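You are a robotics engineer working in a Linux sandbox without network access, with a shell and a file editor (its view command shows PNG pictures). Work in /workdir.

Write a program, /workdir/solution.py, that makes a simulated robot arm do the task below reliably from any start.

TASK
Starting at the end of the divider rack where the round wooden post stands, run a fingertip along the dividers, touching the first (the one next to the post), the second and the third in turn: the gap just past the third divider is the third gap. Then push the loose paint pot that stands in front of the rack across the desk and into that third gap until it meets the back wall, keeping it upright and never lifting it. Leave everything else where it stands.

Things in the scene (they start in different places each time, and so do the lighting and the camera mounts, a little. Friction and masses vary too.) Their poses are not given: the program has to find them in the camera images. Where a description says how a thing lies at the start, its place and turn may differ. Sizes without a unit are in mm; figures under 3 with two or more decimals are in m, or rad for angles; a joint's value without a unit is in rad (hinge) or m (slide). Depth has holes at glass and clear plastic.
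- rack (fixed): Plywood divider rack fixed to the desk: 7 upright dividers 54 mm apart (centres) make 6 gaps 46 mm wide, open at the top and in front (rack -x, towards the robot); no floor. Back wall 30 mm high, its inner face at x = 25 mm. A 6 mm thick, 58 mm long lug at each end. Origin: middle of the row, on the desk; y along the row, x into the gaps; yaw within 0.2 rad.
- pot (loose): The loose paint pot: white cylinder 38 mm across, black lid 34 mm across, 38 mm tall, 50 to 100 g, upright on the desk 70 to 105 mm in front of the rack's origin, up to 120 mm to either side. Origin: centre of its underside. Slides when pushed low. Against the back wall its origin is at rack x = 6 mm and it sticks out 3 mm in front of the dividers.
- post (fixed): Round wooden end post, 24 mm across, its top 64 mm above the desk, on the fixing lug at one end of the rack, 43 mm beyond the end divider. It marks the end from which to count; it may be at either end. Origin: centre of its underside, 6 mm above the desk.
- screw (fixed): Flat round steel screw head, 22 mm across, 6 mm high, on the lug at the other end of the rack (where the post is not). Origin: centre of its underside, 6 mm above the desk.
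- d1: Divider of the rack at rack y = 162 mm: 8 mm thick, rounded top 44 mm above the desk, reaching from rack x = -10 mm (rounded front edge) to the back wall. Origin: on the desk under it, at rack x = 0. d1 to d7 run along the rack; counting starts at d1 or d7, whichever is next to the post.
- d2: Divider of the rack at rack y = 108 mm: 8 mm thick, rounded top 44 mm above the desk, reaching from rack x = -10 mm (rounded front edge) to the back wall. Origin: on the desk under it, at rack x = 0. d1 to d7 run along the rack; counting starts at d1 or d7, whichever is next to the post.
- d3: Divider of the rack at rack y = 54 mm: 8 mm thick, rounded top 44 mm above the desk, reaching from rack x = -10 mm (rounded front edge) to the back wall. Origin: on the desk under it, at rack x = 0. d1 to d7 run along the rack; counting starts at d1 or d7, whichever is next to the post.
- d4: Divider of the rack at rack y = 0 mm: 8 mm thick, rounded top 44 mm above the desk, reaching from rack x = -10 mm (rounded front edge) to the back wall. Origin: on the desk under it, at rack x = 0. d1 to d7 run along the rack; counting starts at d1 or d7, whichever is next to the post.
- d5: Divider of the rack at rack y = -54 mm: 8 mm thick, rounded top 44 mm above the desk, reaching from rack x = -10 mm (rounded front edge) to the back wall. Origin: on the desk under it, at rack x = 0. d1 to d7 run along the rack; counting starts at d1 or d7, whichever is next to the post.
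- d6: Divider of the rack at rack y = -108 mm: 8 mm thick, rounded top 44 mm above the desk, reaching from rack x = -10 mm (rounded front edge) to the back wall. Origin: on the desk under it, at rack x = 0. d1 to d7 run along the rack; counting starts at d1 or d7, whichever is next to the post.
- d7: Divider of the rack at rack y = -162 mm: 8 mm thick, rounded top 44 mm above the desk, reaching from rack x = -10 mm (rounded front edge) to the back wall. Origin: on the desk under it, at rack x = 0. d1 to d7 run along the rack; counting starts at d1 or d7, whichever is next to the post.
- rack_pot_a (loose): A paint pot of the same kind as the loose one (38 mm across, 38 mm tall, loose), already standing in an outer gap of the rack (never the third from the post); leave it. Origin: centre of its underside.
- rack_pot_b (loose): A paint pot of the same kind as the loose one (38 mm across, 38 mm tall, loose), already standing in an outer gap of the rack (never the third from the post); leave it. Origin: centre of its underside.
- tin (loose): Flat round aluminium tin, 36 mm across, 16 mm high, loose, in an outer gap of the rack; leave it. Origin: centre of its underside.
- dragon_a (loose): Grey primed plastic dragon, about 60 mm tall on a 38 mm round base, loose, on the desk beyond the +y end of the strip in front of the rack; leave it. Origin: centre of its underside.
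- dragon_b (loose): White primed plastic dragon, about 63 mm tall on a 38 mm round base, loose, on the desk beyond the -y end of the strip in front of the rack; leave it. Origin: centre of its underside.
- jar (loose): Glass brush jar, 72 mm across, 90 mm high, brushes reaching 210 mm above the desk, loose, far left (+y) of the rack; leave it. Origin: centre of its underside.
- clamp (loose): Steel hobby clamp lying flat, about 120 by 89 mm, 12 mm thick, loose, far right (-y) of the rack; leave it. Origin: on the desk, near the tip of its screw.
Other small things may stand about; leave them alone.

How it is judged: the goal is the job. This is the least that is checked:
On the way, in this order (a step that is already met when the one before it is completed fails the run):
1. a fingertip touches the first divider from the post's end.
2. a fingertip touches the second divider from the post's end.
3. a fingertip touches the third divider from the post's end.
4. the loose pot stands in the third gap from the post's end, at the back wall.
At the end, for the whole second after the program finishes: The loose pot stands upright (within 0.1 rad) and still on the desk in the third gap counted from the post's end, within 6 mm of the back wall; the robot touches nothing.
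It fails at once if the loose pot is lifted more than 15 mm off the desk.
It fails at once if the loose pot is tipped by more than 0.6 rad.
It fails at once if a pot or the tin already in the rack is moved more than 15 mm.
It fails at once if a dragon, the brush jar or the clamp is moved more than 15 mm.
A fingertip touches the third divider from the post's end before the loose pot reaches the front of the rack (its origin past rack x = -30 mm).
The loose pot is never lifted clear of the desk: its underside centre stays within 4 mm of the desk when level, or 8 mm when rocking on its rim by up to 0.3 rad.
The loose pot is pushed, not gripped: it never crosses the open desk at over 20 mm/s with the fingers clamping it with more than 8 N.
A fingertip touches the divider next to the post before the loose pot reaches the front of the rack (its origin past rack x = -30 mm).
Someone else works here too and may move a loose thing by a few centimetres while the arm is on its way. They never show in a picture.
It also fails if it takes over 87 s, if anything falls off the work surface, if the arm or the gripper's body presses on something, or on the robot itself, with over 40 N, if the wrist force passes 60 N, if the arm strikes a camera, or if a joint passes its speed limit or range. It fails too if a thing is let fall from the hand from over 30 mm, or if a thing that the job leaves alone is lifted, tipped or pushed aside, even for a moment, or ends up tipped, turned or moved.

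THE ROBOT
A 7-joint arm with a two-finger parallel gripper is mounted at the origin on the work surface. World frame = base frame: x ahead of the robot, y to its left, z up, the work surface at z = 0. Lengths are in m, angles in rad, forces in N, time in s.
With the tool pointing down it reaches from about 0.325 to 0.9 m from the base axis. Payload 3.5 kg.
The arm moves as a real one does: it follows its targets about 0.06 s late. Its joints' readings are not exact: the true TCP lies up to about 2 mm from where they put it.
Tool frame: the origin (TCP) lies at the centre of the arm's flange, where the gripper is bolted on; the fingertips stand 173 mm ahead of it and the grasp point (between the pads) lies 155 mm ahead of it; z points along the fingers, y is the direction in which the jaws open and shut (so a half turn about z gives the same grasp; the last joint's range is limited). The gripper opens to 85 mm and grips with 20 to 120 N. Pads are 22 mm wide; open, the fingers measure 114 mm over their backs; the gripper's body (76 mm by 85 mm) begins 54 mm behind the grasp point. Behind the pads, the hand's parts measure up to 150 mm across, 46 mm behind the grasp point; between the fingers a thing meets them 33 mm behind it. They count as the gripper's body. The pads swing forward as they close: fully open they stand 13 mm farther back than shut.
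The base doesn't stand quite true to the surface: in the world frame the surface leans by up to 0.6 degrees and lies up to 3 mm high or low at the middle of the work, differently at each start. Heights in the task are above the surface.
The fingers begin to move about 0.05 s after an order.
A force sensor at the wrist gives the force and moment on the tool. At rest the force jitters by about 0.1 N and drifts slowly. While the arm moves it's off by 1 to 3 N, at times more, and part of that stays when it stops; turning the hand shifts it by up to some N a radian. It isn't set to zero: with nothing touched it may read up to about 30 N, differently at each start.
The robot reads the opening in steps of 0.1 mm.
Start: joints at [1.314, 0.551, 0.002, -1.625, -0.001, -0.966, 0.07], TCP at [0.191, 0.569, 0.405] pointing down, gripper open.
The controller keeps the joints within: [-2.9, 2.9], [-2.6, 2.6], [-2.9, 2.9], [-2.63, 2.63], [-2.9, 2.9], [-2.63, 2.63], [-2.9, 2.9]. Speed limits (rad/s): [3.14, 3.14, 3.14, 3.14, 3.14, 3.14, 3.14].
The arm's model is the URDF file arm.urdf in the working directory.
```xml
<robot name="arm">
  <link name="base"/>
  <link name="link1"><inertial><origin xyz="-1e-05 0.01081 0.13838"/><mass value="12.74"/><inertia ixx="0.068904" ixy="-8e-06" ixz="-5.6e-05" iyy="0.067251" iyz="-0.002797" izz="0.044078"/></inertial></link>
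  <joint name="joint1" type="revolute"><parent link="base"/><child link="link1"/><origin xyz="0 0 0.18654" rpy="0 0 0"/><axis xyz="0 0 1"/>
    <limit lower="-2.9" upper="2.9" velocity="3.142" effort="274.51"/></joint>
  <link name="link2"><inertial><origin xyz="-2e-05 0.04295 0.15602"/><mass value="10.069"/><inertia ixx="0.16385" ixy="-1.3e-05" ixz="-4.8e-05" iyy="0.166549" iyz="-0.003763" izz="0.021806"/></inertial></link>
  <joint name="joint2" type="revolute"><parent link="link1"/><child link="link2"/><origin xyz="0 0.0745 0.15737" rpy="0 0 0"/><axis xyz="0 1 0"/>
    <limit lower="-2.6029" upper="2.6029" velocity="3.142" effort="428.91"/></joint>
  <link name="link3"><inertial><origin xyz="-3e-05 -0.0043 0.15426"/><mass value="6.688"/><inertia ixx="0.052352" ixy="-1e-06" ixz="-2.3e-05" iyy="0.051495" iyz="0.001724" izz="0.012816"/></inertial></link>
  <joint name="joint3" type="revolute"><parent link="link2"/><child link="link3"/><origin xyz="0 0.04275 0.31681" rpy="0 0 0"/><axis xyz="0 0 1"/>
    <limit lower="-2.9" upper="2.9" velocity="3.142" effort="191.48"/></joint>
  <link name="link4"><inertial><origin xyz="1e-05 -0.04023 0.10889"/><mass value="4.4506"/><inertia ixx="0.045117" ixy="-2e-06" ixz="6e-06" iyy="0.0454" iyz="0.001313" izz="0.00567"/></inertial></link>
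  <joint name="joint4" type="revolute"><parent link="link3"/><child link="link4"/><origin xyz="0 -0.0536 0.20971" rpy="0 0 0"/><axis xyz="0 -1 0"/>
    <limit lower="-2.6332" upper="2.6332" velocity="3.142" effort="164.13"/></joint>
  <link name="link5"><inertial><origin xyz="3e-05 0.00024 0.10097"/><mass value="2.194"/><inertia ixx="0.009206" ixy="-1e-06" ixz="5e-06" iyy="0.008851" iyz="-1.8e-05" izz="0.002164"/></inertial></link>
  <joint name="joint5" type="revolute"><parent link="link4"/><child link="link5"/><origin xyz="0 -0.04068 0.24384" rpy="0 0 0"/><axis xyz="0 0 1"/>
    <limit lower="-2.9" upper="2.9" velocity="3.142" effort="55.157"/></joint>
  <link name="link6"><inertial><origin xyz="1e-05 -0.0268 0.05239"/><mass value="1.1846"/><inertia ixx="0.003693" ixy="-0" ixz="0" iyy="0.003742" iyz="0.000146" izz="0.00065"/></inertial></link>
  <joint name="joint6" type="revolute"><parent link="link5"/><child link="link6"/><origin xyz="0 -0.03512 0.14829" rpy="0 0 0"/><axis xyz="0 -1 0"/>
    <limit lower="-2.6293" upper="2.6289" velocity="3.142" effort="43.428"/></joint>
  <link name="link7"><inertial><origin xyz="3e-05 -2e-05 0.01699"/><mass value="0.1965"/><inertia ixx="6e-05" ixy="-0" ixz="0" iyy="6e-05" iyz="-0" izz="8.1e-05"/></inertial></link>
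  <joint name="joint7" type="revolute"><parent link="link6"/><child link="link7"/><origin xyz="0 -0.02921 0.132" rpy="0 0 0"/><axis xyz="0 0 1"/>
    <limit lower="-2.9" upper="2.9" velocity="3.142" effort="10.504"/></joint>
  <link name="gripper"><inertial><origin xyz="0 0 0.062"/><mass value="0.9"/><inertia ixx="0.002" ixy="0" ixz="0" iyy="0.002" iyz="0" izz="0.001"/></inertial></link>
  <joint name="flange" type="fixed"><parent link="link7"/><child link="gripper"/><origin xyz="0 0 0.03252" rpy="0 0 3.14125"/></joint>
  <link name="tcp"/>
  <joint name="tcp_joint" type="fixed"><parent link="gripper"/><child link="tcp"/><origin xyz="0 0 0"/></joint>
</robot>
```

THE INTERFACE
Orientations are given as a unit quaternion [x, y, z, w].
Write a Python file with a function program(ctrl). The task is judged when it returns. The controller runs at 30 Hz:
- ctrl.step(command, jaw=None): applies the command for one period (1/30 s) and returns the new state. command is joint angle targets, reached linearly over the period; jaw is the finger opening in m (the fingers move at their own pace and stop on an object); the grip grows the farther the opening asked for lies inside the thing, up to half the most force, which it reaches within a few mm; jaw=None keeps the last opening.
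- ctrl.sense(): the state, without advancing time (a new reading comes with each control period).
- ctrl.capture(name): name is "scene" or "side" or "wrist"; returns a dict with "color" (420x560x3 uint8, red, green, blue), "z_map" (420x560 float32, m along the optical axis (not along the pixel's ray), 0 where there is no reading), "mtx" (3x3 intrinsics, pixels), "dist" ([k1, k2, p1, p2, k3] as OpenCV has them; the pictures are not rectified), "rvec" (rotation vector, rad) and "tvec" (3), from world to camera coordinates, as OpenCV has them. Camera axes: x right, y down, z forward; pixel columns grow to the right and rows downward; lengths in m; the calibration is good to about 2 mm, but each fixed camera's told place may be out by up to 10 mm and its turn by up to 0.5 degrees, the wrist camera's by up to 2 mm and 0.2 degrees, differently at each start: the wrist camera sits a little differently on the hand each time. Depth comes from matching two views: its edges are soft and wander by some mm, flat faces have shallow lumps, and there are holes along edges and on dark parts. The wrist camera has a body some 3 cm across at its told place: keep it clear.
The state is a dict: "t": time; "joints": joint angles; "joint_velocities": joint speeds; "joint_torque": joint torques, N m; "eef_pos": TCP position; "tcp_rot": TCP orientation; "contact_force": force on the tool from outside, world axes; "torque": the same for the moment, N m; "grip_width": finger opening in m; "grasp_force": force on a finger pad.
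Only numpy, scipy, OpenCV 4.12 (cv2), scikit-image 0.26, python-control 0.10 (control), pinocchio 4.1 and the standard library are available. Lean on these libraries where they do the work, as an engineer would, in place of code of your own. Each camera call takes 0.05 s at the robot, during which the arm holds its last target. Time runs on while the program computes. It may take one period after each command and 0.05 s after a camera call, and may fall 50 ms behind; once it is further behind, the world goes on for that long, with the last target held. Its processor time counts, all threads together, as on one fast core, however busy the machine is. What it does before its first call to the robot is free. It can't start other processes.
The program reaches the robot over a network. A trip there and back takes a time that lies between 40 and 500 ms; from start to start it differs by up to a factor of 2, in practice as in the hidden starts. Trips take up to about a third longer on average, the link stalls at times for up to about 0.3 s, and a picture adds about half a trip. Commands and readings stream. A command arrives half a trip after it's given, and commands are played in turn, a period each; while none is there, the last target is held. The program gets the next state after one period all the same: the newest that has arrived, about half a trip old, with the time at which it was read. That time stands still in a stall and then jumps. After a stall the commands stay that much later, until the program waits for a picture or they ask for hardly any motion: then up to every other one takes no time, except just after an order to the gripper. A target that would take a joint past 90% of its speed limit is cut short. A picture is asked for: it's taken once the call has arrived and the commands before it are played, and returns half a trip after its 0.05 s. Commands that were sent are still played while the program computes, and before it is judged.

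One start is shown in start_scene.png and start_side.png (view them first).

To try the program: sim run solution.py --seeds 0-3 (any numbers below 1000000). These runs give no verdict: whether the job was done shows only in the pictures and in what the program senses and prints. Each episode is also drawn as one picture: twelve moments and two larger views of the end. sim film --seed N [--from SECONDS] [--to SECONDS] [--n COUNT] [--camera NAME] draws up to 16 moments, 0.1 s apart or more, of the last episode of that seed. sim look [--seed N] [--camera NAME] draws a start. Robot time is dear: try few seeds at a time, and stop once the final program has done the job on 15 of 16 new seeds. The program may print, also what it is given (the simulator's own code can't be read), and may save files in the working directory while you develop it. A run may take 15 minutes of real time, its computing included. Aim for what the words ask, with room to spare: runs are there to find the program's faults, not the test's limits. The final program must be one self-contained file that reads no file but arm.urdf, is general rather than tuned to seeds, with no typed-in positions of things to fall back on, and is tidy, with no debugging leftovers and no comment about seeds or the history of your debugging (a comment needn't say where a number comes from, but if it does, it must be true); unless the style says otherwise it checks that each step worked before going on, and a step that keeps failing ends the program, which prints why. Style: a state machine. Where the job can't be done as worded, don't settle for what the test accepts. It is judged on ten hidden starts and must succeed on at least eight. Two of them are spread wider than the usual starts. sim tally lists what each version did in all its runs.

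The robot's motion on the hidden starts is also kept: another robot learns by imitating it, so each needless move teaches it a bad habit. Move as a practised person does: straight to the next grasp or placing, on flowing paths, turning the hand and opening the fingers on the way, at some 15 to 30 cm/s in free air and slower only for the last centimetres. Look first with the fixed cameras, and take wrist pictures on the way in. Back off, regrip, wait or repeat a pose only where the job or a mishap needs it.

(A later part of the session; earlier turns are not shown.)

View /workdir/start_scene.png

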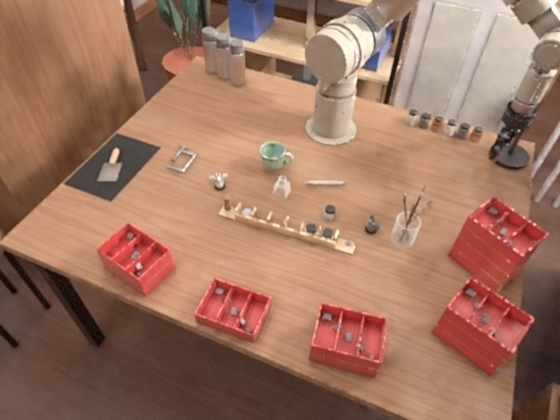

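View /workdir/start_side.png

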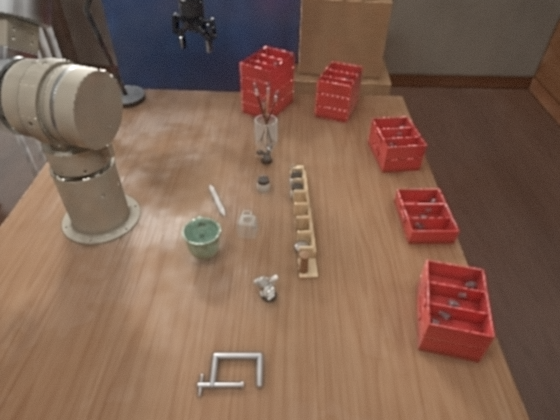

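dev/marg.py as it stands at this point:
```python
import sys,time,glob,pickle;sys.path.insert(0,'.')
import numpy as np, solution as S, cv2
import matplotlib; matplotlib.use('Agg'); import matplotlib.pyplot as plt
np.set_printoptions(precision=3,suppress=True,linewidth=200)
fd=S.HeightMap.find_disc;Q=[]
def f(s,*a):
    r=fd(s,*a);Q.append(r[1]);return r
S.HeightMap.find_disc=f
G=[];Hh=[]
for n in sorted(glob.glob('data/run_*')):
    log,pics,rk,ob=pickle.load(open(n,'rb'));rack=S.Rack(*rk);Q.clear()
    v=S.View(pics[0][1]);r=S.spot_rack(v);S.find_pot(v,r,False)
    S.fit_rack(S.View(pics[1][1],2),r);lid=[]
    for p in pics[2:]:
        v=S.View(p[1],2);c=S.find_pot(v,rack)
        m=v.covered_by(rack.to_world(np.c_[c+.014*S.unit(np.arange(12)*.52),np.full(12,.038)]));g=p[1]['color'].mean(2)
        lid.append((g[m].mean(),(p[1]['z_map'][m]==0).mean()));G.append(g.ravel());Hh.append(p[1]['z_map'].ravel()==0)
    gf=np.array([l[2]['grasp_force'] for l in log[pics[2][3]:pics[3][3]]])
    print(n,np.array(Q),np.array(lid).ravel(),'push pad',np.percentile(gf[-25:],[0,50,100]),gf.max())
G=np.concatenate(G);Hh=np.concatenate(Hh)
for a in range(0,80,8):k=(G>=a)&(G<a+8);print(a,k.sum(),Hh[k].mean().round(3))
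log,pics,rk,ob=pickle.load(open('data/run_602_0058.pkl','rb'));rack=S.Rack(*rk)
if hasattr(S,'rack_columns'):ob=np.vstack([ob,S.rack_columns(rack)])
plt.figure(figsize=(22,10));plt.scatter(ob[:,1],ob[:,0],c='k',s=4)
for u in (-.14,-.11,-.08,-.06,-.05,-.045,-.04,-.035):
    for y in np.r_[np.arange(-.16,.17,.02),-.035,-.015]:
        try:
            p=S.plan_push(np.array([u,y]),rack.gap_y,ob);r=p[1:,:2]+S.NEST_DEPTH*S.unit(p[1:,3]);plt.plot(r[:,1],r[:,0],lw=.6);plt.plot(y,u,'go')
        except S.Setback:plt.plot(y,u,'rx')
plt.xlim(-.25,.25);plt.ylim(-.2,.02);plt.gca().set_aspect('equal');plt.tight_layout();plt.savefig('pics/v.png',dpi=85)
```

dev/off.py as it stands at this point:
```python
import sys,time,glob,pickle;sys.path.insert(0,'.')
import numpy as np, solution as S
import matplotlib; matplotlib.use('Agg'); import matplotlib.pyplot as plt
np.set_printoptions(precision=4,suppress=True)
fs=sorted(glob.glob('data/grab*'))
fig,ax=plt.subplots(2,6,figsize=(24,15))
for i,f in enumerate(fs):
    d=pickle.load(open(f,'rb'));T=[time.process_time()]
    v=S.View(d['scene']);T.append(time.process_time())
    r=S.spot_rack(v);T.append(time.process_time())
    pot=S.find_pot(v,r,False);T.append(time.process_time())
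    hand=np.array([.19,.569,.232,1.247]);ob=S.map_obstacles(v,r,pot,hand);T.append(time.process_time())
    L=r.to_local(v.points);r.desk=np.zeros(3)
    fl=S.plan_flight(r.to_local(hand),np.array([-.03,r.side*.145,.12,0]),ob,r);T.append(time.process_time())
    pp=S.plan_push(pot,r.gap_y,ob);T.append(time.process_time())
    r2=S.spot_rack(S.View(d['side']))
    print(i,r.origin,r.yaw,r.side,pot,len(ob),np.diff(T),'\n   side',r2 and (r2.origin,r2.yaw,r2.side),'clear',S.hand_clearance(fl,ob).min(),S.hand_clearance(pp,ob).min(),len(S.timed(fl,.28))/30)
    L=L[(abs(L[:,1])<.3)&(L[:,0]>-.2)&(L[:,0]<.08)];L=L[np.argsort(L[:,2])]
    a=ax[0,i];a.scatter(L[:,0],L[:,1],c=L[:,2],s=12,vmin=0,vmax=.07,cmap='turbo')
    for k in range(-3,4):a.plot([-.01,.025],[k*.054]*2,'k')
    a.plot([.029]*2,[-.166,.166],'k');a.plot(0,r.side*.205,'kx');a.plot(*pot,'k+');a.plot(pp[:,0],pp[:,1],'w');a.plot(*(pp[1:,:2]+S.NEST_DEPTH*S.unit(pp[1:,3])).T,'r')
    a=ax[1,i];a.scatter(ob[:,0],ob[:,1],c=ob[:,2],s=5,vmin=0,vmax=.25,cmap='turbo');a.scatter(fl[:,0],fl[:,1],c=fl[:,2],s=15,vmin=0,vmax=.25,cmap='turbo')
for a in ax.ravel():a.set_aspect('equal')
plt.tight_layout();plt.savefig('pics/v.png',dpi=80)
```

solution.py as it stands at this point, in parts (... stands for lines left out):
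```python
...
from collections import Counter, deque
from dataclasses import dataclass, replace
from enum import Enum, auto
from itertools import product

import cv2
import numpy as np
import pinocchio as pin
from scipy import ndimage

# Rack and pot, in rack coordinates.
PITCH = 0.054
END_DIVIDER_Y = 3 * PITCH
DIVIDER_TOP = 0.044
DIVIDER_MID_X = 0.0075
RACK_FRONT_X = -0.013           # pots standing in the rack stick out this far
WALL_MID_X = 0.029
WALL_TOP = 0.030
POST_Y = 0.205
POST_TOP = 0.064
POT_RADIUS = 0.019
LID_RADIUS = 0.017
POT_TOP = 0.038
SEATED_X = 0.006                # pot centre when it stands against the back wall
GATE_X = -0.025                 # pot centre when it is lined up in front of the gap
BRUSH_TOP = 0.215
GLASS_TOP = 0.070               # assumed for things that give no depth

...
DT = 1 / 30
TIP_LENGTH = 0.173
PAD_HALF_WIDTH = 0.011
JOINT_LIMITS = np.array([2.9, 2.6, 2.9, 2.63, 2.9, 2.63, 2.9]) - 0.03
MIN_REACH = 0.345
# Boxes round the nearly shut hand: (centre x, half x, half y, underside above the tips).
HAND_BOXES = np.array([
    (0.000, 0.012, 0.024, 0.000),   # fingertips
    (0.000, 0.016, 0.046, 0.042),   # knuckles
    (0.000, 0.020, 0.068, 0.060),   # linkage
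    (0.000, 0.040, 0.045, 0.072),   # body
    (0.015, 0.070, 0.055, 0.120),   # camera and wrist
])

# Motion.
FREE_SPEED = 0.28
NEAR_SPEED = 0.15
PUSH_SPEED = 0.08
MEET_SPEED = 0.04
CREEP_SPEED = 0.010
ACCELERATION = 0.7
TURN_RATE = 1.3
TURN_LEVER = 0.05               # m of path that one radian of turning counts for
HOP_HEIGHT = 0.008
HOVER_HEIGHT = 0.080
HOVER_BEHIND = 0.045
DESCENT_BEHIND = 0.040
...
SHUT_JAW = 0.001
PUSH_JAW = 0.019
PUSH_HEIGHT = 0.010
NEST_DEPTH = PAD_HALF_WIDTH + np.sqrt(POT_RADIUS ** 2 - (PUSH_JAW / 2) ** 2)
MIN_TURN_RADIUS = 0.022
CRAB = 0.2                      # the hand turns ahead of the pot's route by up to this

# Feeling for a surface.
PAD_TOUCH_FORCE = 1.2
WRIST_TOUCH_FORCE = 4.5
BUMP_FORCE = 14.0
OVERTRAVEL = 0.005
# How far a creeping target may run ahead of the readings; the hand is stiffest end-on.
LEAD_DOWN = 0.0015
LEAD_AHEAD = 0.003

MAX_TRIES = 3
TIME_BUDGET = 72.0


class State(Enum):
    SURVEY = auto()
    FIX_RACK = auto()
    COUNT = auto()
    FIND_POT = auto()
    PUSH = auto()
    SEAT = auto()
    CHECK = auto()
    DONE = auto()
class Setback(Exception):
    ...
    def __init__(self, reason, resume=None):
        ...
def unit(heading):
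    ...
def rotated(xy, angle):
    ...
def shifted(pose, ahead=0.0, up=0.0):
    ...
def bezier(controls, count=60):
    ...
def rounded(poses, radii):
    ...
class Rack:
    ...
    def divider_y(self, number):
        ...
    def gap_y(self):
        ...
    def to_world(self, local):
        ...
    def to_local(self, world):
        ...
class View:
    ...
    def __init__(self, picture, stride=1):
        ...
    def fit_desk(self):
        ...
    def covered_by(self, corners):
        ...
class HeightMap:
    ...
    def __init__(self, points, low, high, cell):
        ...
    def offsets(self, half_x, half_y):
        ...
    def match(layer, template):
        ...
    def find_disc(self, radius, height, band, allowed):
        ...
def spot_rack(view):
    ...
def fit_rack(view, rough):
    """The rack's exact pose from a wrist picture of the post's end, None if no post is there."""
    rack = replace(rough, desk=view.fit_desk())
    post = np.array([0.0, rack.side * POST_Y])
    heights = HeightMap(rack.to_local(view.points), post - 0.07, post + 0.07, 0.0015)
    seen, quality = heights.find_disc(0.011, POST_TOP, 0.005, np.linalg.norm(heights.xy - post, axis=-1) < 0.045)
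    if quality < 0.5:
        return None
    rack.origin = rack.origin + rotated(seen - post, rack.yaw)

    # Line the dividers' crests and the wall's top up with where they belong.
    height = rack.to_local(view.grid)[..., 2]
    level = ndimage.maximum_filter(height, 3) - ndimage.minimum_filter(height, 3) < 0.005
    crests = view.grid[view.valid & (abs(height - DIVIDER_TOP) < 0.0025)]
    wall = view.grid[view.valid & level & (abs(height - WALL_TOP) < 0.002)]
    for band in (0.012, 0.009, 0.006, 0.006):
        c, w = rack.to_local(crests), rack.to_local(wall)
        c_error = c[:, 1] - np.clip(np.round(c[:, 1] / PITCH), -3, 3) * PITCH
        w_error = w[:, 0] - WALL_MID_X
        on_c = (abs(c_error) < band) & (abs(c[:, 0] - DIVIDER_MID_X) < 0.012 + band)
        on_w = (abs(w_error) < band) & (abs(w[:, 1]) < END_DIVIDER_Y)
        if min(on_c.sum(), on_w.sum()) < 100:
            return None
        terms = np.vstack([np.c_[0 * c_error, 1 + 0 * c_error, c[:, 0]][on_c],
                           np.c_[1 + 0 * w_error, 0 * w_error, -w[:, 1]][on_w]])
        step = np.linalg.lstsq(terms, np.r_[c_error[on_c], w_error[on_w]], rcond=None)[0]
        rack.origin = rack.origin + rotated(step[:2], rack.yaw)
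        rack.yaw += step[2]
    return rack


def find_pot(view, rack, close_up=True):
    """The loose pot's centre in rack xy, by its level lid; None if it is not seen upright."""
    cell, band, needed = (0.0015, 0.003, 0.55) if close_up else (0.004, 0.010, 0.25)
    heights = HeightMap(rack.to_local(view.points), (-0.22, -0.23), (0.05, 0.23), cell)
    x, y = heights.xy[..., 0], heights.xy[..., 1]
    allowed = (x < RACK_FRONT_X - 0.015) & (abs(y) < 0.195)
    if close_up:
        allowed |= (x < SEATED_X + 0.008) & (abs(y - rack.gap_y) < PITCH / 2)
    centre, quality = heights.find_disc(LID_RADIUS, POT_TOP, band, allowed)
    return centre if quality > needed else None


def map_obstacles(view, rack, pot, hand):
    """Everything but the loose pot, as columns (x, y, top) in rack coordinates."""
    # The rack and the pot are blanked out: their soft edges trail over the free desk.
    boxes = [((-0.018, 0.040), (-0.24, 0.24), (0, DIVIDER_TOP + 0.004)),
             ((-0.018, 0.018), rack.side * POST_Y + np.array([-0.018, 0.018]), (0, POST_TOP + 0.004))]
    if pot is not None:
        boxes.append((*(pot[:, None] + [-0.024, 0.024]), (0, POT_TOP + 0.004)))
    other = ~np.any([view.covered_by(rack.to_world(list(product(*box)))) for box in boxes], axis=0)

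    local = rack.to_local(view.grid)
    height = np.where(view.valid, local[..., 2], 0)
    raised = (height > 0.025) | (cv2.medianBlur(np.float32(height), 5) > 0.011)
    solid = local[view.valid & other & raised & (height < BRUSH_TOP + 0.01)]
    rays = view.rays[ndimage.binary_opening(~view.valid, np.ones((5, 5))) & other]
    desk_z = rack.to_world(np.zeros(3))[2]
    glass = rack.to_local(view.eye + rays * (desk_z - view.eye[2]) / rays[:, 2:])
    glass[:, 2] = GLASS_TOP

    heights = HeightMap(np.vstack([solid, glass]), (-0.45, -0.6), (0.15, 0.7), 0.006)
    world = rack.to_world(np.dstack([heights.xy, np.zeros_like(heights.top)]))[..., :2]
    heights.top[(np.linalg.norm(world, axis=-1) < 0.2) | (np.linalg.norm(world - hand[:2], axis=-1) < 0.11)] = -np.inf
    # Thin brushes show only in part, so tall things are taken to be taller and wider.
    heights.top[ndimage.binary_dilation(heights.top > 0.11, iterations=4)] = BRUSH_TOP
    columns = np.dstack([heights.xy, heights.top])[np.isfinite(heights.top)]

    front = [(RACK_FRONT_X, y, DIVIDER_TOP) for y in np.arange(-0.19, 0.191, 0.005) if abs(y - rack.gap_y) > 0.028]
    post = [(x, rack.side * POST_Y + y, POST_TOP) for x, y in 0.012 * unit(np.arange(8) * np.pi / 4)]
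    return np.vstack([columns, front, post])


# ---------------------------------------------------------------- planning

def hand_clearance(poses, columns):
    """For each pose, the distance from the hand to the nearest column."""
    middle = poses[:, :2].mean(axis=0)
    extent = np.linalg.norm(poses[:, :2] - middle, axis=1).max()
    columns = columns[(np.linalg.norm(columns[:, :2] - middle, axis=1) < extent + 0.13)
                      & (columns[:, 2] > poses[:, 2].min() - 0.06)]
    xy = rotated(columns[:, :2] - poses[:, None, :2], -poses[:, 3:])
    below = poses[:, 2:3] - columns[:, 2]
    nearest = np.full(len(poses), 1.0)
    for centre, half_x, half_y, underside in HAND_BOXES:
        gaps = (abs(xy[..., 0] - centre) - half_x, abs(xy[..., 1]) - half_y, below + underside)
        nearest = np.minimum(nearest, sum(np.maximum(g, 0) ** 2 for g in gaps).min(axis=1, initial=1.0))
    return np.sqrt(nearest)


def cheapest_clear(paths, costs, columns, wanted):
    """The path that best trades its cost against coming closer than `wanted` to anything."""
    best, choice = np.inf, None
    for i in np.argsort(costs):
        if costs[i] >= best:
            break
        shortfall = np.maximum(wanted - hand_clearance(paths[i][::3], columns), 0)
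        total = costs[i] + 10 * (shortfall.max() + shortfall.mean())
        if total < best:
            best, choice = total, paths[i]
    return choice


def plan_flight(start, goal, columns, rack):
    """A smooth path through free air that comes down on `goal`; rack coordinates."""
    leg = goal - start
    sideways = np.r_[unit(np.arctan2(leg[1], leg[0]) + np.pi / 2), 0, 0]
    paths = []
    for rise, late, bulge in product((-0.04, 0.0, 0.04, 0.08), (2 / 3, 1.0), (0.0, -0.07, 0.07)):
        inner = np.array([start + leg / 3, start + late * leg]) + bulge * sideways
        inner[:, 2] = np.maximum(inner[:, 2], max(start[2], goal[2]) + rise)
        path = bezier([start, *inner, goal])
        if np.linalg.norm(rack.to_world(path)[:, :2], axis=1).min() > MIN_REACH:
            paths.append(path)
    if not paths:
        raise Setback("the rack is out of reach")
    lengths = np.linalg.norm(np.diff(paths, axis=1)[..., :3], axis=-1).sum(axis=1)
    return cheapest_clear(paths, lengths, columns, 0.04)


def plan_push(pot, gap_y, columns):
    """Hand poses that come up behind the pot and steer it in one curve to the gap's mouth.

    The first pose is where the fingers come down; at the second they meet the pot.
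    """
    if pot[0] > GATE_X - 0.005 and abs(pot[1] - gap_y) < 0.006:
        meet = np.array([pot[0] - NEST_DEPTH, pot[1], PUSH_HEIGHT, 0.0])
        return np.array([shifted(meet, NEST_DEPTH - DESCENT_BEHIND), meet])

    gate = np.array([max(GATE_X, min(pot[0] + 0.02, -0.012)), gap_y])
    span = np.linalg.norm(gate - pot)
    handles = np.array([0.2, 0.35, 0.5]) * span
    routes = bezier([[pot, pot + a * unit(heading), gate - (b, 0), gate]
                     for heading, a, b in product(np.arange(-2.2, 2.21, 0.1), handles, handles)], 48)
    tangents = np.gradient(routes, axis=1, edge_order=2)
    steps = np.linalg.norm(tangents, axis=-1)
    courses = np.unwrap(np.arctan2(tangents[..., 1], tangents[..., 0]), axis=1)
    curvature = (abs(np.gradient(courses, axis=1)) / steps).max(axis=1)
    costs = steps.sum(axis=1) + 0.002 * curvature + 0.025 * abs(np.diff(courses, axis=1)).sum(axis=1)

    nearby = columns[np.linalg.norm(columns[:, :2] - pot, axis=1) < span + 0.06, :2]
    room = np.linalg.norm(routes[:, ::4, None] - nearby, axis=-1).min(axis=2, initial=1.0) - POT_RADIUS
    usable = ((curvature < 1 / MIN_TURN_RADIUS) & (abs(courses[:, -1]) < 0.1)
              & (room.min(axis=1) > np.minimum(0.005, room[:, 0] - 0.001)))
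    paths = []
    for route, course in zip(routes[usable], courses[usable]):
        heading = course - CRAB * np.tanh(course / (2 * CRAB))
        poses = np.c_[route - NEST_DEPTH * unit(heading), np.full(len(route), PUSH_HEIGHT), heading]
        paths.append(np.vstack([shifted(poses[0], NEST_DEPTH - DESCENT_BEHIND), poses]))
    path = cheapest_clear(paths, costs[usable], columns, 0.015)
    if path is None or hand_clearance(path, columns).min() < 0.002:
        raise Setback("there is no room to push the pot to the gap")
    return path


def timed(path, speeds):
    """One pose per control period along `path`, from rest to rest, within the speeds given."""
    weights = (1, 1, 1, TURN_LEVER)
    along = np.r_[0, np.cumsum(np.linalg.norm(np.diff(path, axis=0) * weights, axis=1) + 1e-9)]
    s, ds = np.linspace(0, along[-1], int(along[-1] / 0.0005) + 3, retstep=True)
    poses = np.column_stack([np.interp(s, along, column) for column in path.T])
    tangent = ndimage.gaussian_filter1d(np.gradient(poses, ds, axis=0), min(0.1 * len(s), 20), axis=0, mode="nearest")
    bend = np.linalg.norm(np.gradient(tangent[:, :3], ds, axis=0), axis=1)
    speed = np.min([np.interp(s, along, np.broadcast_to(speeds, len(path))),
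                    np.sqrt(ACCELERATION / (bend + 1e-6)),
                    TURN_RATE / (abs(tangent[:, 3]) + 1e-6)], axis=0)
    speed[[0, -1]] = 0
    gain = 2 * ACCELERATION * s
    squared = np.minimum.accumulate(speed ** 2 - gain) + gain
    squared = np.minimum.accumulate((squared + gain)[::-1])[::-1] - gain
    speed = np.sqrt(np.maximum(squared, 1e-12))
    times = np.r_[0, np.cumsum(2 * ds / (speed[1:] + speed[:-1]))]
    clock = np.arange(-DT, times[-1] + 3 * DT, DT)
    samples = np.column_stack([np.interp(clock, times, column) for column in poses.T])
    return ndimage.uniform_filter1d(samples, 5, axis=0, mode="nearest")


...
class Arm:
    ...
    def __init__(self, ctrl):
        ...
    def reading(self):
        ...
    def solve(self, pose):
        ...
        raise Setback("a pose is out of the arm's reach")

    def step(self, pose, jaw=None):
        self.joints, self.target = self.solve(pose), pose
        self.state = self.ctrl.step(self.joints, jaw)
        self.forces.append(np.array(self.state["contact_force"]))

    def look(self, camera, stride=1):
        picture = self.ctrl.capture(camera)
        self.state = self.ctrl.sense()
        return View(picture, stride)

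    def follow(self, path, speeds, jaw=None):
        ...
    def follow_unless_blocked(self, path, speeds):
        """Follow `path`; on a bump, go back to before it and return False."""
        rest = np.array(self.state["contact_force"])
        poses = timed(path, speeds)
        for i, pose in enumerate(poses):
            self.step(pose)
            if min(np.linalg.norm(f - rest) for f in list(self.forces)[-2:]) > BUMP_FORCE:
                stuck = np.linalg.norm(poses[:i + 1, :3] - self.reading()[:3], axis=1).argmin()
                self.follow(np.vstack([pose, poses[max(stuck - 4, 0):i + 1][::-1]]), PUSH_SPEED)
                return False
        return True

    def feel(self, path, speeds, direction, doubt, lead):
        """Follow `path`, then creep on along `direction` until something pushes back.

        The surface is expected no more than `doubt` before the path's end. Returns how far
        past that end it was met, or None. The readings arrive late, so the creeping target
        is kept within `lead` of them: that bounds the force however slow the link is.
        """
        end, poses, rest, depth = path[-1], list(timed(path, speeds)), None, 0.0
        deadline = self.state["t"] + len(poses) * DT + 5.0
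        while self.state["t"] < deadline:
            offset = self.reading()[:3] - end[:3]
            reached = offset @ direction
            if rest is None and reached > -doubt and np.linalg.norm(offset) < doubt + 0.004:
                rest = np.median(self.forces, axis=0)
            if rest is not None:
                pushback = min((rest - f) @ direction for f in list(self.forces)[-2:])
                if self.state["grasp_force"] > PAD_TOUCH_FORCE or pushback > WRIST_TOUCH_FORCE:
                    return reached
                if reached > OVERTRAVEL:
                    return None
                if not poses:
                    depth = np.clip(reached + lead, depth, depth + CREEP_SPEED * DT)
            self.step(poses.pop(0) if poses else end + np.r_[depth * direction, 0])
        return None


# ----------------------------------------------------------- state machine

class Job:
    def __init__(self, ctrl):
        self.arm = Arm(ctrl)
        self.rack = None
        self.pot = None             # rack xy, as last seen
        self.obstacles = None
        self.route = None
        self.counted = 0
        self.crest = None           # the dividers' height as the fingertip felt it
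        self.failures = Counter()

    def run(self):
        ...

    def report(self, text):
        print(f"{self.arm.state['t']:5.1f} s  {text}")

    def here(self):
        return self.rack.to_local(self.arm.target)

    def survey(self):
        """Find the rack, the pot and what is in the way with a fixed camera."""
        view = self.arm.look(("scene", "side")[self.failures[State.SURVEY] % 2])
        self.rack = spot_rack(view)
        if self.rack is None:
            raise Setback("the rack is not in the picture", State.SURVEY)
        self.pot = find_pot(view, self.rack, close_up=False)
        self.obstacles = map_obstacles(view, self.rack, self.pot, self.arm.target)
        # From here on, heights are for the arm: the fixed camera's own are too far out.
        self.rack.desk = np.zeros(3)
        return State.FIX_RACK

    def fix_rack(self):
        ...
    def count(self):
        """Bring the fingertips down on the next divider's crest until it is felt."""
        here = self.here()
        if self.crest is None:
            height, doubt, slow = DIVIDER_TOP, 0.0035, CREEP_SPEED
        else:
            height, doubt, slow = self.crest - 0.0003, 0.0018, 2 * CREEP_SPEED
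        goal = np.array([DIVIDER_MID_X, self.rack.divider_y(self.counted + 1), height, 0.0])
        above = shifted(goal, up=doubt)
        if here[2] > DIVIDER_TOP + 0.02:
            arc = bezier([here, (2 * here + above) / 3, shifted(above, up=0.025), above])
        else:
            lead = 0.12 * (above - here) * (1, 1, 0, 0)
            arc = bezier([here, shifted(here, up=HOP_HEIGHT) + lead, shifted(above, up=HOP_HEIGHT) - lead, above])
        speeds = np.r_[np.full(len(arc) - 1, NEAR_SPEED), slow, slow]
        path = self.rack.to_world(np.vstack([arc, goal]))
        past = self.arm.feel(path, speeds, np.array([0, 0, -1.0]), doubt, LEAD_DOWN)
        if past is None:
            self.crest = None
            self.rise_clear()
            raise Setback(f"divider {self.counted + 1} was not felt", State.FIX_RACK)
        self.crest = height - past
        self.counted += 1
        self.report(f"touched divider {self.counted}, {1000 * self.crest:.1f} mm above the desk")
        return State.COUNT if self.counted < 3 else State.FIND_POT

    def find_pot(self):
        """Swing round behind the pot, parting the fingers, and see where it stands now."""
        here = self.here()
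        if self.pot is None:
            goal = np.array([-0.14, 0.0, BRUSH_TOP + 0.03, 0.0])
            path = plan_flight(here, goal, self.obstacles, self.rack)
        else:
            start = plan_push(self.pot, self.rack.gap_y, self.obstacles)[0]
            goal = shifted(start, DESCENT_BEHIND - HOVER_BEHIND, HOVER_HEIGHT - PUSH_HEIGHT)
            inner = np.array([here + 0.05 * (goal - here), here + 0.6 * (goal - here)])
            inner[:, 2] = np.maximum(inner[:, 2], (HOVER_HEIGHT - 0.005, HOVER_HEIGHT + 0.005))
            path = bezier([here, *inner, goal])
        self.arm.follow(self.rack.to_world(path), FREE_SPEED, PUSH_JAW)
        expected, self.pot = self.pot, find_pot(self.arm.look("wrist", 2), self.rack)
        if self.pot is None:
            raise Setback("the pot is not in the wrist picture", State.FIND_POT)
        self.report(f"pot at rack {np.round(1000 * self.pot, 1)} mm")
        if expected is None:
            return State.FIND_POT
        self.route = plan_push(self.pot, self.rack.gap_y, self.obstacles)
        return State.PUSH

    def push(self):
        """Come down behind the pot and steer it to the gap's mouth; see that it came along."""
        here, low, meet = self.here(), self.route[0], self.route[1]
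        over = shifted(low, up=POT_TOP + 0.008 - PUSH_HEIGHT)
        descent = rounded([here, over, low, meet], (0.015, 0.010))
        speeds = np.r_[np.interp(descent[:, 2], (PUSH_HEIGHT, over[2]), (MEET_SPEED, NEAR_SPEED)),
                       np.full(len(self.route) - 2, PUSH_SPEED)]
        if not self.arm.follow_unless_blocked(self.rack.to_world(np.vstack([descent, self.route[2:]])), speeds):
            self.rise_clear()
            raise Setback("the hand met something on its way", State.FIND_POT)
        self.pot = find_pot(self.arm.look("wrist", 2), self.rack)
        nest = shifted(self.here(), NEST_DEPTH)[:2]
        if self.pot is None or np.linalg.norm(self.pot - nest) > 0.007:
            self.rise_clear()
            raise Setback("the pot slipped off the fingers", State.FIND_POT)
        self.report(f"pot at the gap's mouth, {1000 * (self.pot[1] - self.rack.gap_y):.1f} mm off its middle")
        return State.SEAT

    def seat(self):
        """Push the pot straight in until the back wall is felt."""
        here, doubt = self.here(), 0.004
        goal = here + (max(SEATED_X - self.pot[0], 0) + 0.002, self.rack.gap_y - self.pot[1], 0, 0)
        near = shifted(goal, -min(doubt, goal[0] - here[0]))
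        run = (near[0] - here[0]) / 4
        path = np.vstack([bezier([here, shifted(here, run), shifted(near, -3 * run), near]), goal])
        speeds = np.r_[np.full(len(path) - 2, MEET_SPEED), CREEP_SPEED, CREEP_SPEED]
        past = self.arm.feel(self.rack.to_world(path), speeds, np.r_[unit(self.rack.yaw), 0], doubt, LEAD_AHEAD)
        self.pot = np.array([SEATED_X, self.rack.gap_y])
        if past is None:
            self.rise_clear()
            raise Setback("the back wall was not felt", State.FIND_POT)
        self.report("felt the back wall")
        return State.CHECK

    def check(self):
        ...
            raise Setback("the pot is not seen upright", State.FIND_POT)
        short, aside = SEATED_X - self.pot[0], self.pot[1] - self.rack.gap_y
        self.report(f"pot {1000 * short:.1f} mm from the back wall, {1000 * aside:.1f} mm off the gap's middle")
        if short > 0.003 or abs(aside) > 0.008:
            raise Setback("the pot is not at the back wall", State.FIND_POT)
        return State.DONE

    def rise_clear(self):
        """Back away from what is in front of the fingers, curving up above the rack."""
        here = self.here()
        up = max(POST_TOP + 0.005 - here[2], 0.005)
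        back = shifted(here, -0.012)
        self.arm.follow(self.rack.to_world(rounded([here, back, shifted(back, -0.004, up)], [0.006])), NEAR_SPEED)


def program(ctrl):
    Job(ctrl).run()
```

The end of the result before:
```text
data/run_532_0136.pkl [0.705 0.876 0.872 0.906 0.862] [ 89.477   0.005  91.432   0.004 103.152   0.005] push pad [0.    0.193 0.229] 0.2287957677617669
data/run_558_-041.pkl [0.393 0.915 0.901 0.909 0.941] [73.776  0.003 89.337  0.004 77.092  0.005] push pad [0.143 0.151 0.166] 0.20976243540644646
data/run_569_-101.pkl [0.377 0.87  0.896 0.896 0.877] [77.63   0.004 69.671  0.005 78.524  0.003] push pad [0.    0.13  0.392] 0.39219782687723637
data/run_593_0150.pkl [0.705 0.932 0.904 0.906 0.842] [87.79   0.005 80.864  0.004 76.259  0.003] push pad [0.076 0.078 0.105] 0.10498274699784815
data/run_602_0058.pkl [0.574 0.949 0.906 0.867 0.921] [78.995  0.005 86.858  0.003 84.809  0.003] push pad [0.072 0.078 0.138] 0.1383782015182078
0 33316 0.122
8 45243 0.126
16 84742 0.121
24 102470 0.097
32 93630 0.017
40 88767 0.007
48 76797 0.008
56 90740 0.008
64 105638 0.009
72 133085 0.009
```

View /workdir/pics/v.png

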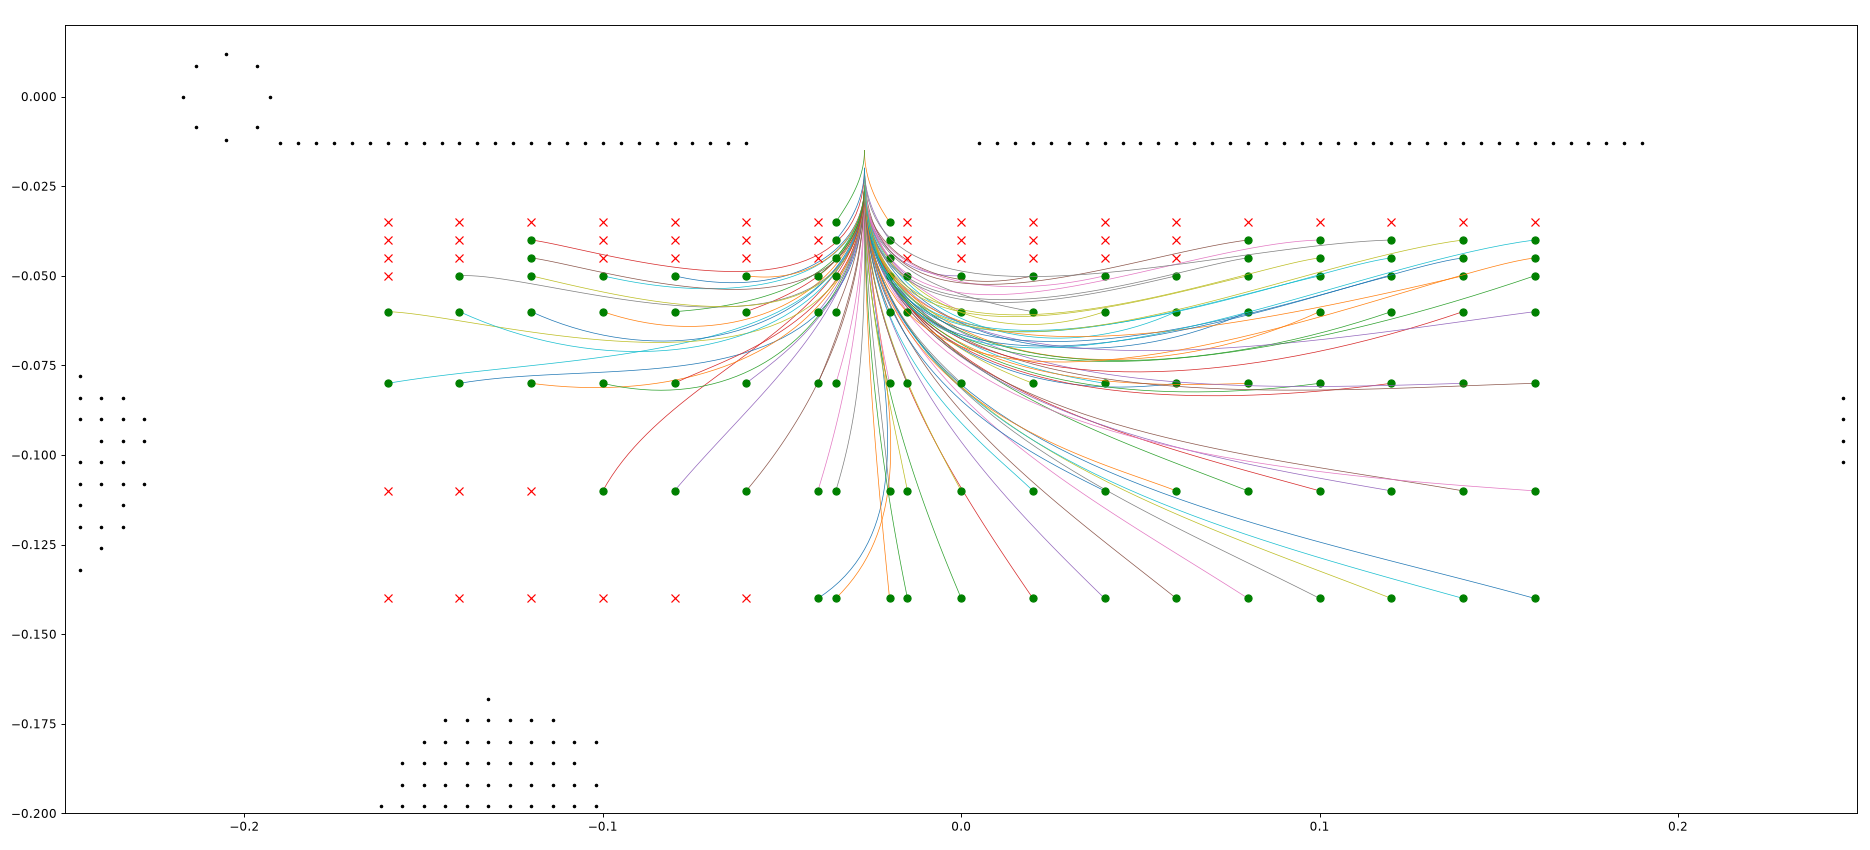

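```bash
cd /workdir; python - <<'E'
s=open('solution.py').read()
def rep(a,b):
    global s
    assert s.count(a)==1,a
    s=s.replace(a,b)
def between(a,b,new):
    global s
    i=s.index(a);j=s.index(b,i);s=s[:i]+new+s[j:]
rep('''    (0.000, 0.016, 0.046, 0.042),   # knuckles
    (0.000, 0.020, 0.068, 0.060),   # linkage
''','''    (0.000, 0.016, 0.044, 0.042),   # knuckles
    (0.000, 0.018, 0.053, 0.055),   # links, widening upwards
    (0.000, 0.020, 0.061, 0.068),
    (0.000, 0.020, 0.070, 0.080),
''')
rep("NEAR_SPEED = 0.15","NEAR_SPEED = 0.18")
rep("LEAD_AHEAD = 0.003","LEAD_AHEAD = 0.0025")
rep("BUMP_FORCE = 14.0\n","PAD_BUMP_FORCE = 4.0\nWRIST_BUMP_FORCE = 14.0\n")
rep('''    cell, band, needed = (0.0015, 0.003, 0.55) if close_up else (0.004, 0.010, 0.25)
''','''    # From afar the depth is blurred, which rounds the lid off and lowers it.
    cell, top, band, needed = (0.0015, POT_TOP, 0.003, 0.55) if close_up else (0.004, POT_TOP - 0.004, 0.012, 0.2)
''')
rep("heights.find_disc(LID_RADIUS, POT_TOP, band, allowed)","heights.find_disc(LID_RADIUS, top, band, allowed)")
rep("post - 0.07, post + 0.07, 0.0015)","post - 0.09, post + 0.09, 0.0015)")
rep("axis=-1) < 0.045)","axis=-1) < 0.065)")
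between("def map_obstacles","    other = ~np.any",'''def map_clutter(view, rack, pot, hand):
    """Everything but the rack and the loose pot, as columns (x, y, top) in rack coordinates."""
    boxes = [((-0.018, 0.040), (-0.24, 0.24), (0, DIVIDER_TOP + 0.004)),
             ((-0.018, 0.018), rack.side * POST_Y + np.array([-0.018, 0.018]), (0, POST_TOP + 0.004)),
             (*(pot[:, None] + [-0.025, 0.025]), (0, POT_TOP + 0.004))]
''')
between("    columns = np.dstack([heights.xy, heights.top])","# ---------------------------------------------------------------- planning",'''    return np.dstack([heights.xy, heights.top])[np.isfinite(heights.top)]


''')
rep("def hand_clearance(",'''def rack_columns(rack):
    """The rack's front, with the third gap left open, and the post, as columns (x, y, top)."""
    front = [(RACK_FRONT_X, y, DIVIDER_TOP) for y in np.arange(-0.19, 0.191, 0.005) if abs(y - rack.gap_y) > 0.028]
    post = [(x, rack.side * POST_Y + y, POST_TOP) for x, y in POST_RADIUS * unit(np.arange(8) * np.pi / 4)]
    return np.vstack([front, post])


def hand_clearance(''')
rep("POST_TOP = 0.064\n","POST_TOP = 0.064\nPOST_RADIUS = 0.012\n")
rep("find_disc(0.011, POST_TOP","find_disc(POST_RADIUS - 0.001, POST_TOP")
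rep("def cheapest_clear(paths, costs, columns, wanted):",'''def push_clearance(poses, columns):
    """As hand_clearance, with the pot nested in the fingers; the pot needs half the room."""
    pots = poses[:, :2] + NEST_DEPTH * unit(poses[:, 3])
    return np.minimum(hand_clearance(poses, columns), 2 * (cdist(pots, columns[:, :2]).min(axis=1) - POT_RADIUS))


def cheapest_clear(paths, costs, clearance, columns, wanted):''')
rep("from scipy import ndimage\n","from scipy import ndimage\nfrom scipy.spatial.distance import cdist\n")
rep("wanted - hand_clearance(paths[i][::3], columns)","wanted - clearance(paths[i][::3], columns)")
rep("cheapest_clear(paths, lengths, columns, 0.04)","cheapest_clear(paths, lengths, hand_clearance, columns, 0.04)")
between("def plan_push(","def timed(",'''def curved_routes(pot, gate):
    """Routes, as rows of (pot x, pot y, hand heading), that steer in one curve; with their costs."""
    handles = np.array([0.2, 0.35, 0.5]) * np.linalg.norm(gate - pot)
    curves = bezier([[pot, pot + a * unit(heading), gate - (b, 0), gate]
                     for heading, a, b in product(np.arange(-2.2, 2.21, 0.1), handles, handles)], 48)
    tangents = np.gradient(curves, axis=1, edge_order=2)
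    steps = np.linalg.norm(tangents, axis=-1)
    courses = np.unwrap(np.arctan2(tangents[..., 1], tangents[..., 0]), axis=1)
    curvature = (abs(np.gradient(courses, axis=1)) / steps).max(axis=1)
    costs = steps.sum(axis=1) + 0.002 * curvature + 0.025 * abs(np.diff(courses, axis=1)).sum(axis=1)
    routes = np.dstack([curves, courses - CRAB * np.tanh(courses / (2 * CRAB))])
    usable = (curvature < 1 / MIN_TURN_RADIUS) & (abs(courses[:, -1]) < 0.1)
    return list(zip(routes[usable], costs[usable]))


def cornered_routes(pot, gate):
    """Routes for tight spots: straight to the gap's centre line, the hand round the pot, straight on."""
    found = []
    for x in np.arange(gate[0] - 0.005, pot[0] - 0.025, -0.005):
        corner = np.array([x, gate[1]])
        course = np.arctan2(*(corner - pot)[::-1])
        heading = course - np.clip(course, -1.5 * CRAB, 1.5 * CRAB)
        stations = [(*pot, heading), (*corner, heading), (*corner, 0.0), (*gate, 0.0)]
        legs = [np.linspace(a, b, 16, endpoint=False) for a, b in zip(stations, stations[1:])]
        length = np.linalg.norm(corner - pot) + gate[0] - x
        found.append((np.vstack(legs + [stations[-1]]), length + 0.025 * abs(heading) + 0.002 / MIN_TURN_RADIUS))
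    return found


def plan_push(pot, gap_y, columns):
    """Hand poses that come up behind the pot and bring it to the gap's mouth.

    The first pose is where the fingers come down; at the second they meet the pot.
    """
    if pot[0] > GATE_X - 0.005 and abs(pot[1] - gap_y) < 0.008:
        options = [(np.array([[*pot, 0.0]]), 0.0)]
    else:
        gate = np.array([np.clip(pot[0] + 0.02, GATE_X, GATE_X + 0.008), gap_y])
        options = curved_routes(pot, gate) + cornered_routes(pot, gate)
    paths = []
    for route, _ in options:
        poses = np.c_[route[:, :2] - NEST_DEPTH * unit(route[:, 2]), np.full(len(route), PUSH_HEIGHT), route[:, 2]]
        paths.append(np.vstack([shifted(poses[0], NEST_DEPTH - DESCENT_BEHIND), poses]))
    return cheapest_clear(paths, [cost for _, cost in options], push_clearance, columns, 0.015)


''')
rep('''            if min(np.linalg.norm(f - rest) for f in list(self.forces)[-2:]) > BUMP_FORCE:
''','''            change = np.linalg.norm(self.newest_forces() - rest, axis=1).min()
            if self.state["grasp_force"] > PAD_BUMP_FORCE or change > WRIST_BUMP_FORCE:
''')
rep("    def look(self, camera",'''    def newest_forces(self):
        """The last two wrist readings: a single one may be a spike."""
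        return np.array(self.forces)[-2:]

    def look(self, camera''')
between("        end, poses, rest, depth =","# ----------------------------------------------------------- state machine",'''        end, poses, depth = path[-1], list(timed(path, speeds)), 0.0
        rest, near = np.array(self.state["contact_force"]), False
        deadline = self.state["t"] + len(poses) * DT + 5.0
        while self.state["t"] < deadline:
            offset = self.reading()[:3] - end[:3]
            reached = offset @ direction
            if not near and reached > -doubt and np.linalg.norm(offset) < doubt + 0.004:
                rest, near = np.median(self.forces, axis=0), True
            pushback = ((rest - self.newest_forces()) @ direction).min()
            if near and (self.state["grasp_force"] > PAD_TOUCH_FORCE or pushback > WRIST_TOUCH_FORCE):
                return reached
            if pushback > WRIST_BUMP_FORCE or (near and reached > OVERTRAVEL):
                return None
            if not poses:
                depth = np.clip(reached + lead, depth, depth + CREEP_SPEED * DT)
            self.step(poses.pop(0) if poses else end + np.r_[depth * direction, 0])
        return None


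''')
rep('''past that end it was met, or None. The readings arrive late, so the creeping target
        is kept within `lead` of them: that bounds the force however slow the link is.''','''past that end it was met, or None if it was not where expected. The readings arrive
        late, so the creeping target is kept within `lead` of them, which bounds the force.''')
rep("        self.obstacles = None\n","        self.clutter = None\n")
rep('''    def survey(self):''','''    @property
    def obstacles(self):
        return np.vstack([self.clutter, rack_columns(self.rack)])

    def survey(self):''')
rep('''        self.obstacles = map_obstacles(view, self.rack, self.pot, self.arm.target)
        # From here on, heights are for the arm: the fixed camera's own are too far out.
''','''        if self.pot is None:
            raise Setback("the pot is not in the picture", State.SURVEY)
        self.clutter = map_clutter(view, self.rack, self.pot, self.arm.target)
        # A fixed camera's desk plane includes its mounting error; z = 0 is nearer the truth.
''')
rep("DIVIDER_TOP, 0.0035, CREEP_SPEED","DIVIDER_TOP + 0.001, 0.0045, 1.2 * CREEP_SPEED")
rep('''            self.crest = None
            self.rise_clear()
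''','''            self.crest = None
            self.rise_clear(back=0.0)
''')
rep("goal = np.array([-0.14, 0.0, BRUSH_TOP + 0.03, 0.0])","goal = np.array([-0.12, 0.0, BRUSH_TOP + 0.03, 0.0])")
between("        self.report(f\"pot at rack","    def push(self):",'''        if expected is None:
            return State.FIND_POT
        self.report(f"pot at rack {np.round(1000 * self.pot)} mm, "
                    f"{1000 * np.linalg.norm(self.pot - expected):.0f} mm from where it was last seen")
        self.route = plan_push(self.pot, self.rack.gap_y, self.obstacles)
        if push_clearance(self.route, self.obstacles).min() < 0.002:
            raise Setback("there is no room to push the pot to the gap")
        return State.PUSH

''')
rep("over = shifted(low, up=POT_TOP + 0.008 - PUSH_HEIGHT)","over = shifted(low, up=POT_TOP + 0.02 - PUSH_HEIGHT)")
rep("(PUSH_HEIGHT, over[2]), (MEET_SPEED","(PUSH_HEIGHT, POT_TOP + 0.01), (MEET_SPEED")
rep("0) + 0.002, self.rack.gap_y","0) + 0.0015, self.rack.gap_y")
between("    def rise_clear(self):","def program(ctrl)",'''    def rise_clear(self, back=0.012):
        """Back away from what is in front of the fingers, curving up above the rack."""
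        here = self.here()
        corner = shifted(here, -back)
        top = shifted(corner, -back / 3, max(POST_TOP + 0.005 - here[2], 0.005))
        self.arm.follow(self.rack.to_world(rounded([here, corner, top], [0.006])), NEAR_SPEED)


''')
open('solution.py','w').write(s)
E
sed -i 's/S.map_obstacles/S.map_clutter/' dev/off.py
python - <<'E'
s=open('/workdir/dev/marg.py').read()
s=s.replace("p=S.plan_push(np.array([u,y]),rack.gap_y,ob);","t0=time.process_time();p=S.plan_push(np.array([u,y]),rack.gap_y,ob);TT.append(time.process_time()-t0)\n            if S.push_clearance(p,ob).min()<.002:raise S.Setback('')\n            ").replace("G=[];","TT=[];G=[];")+"print('plan time',np.percentile(TT,[50,90,100]))\n"
open('/workdir/dev/marg.py','w').write(s)
E
OMP_NUM_THREADS=1 python dev/marg.py | grep -v '^[0-9]'
```

View /workdir/pics/v.png

```text
data/run_532_0136.pkl [0.672 0.904 0.872 0.906 0.862] [ 89.477   0.005  91.432   0.004 103.152   0.005] push pad [0.    0.193 0.229] 0.2287957677617669
data/run_558_-041.pkl [0.541 0.91  0.901 0.909 0.941] [73.776  0.003 89.337  0.004 77.092  0.005] push pad [0.143 0.151 0.166] 0.20976243540644646
data/run_569_-101.pkl [0.557 0.91  0.896 0.896 0.877] [77.63   0.004 69.671  0.005 78.524  0.003] push pad [0.    0.13  0.392] 0.39219782687723637
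data/run_593_0150.pkl [0.803 0.87  0.904 0.906 0.842] [87.79   0.005 80.864  0.004 76.259  0.003] push pad [0.076 0.078 0.105] 0.10498274699784815
data/run_602_0058.pkl [0.689 0.915 0.906 0.867 0.921] [78.995  0.005 86.858  0.003 84.809  0.003] push pad [0.072 0.078 0.138] 0.1383782015182078
plan time [0.011 0.048 0.128]
```

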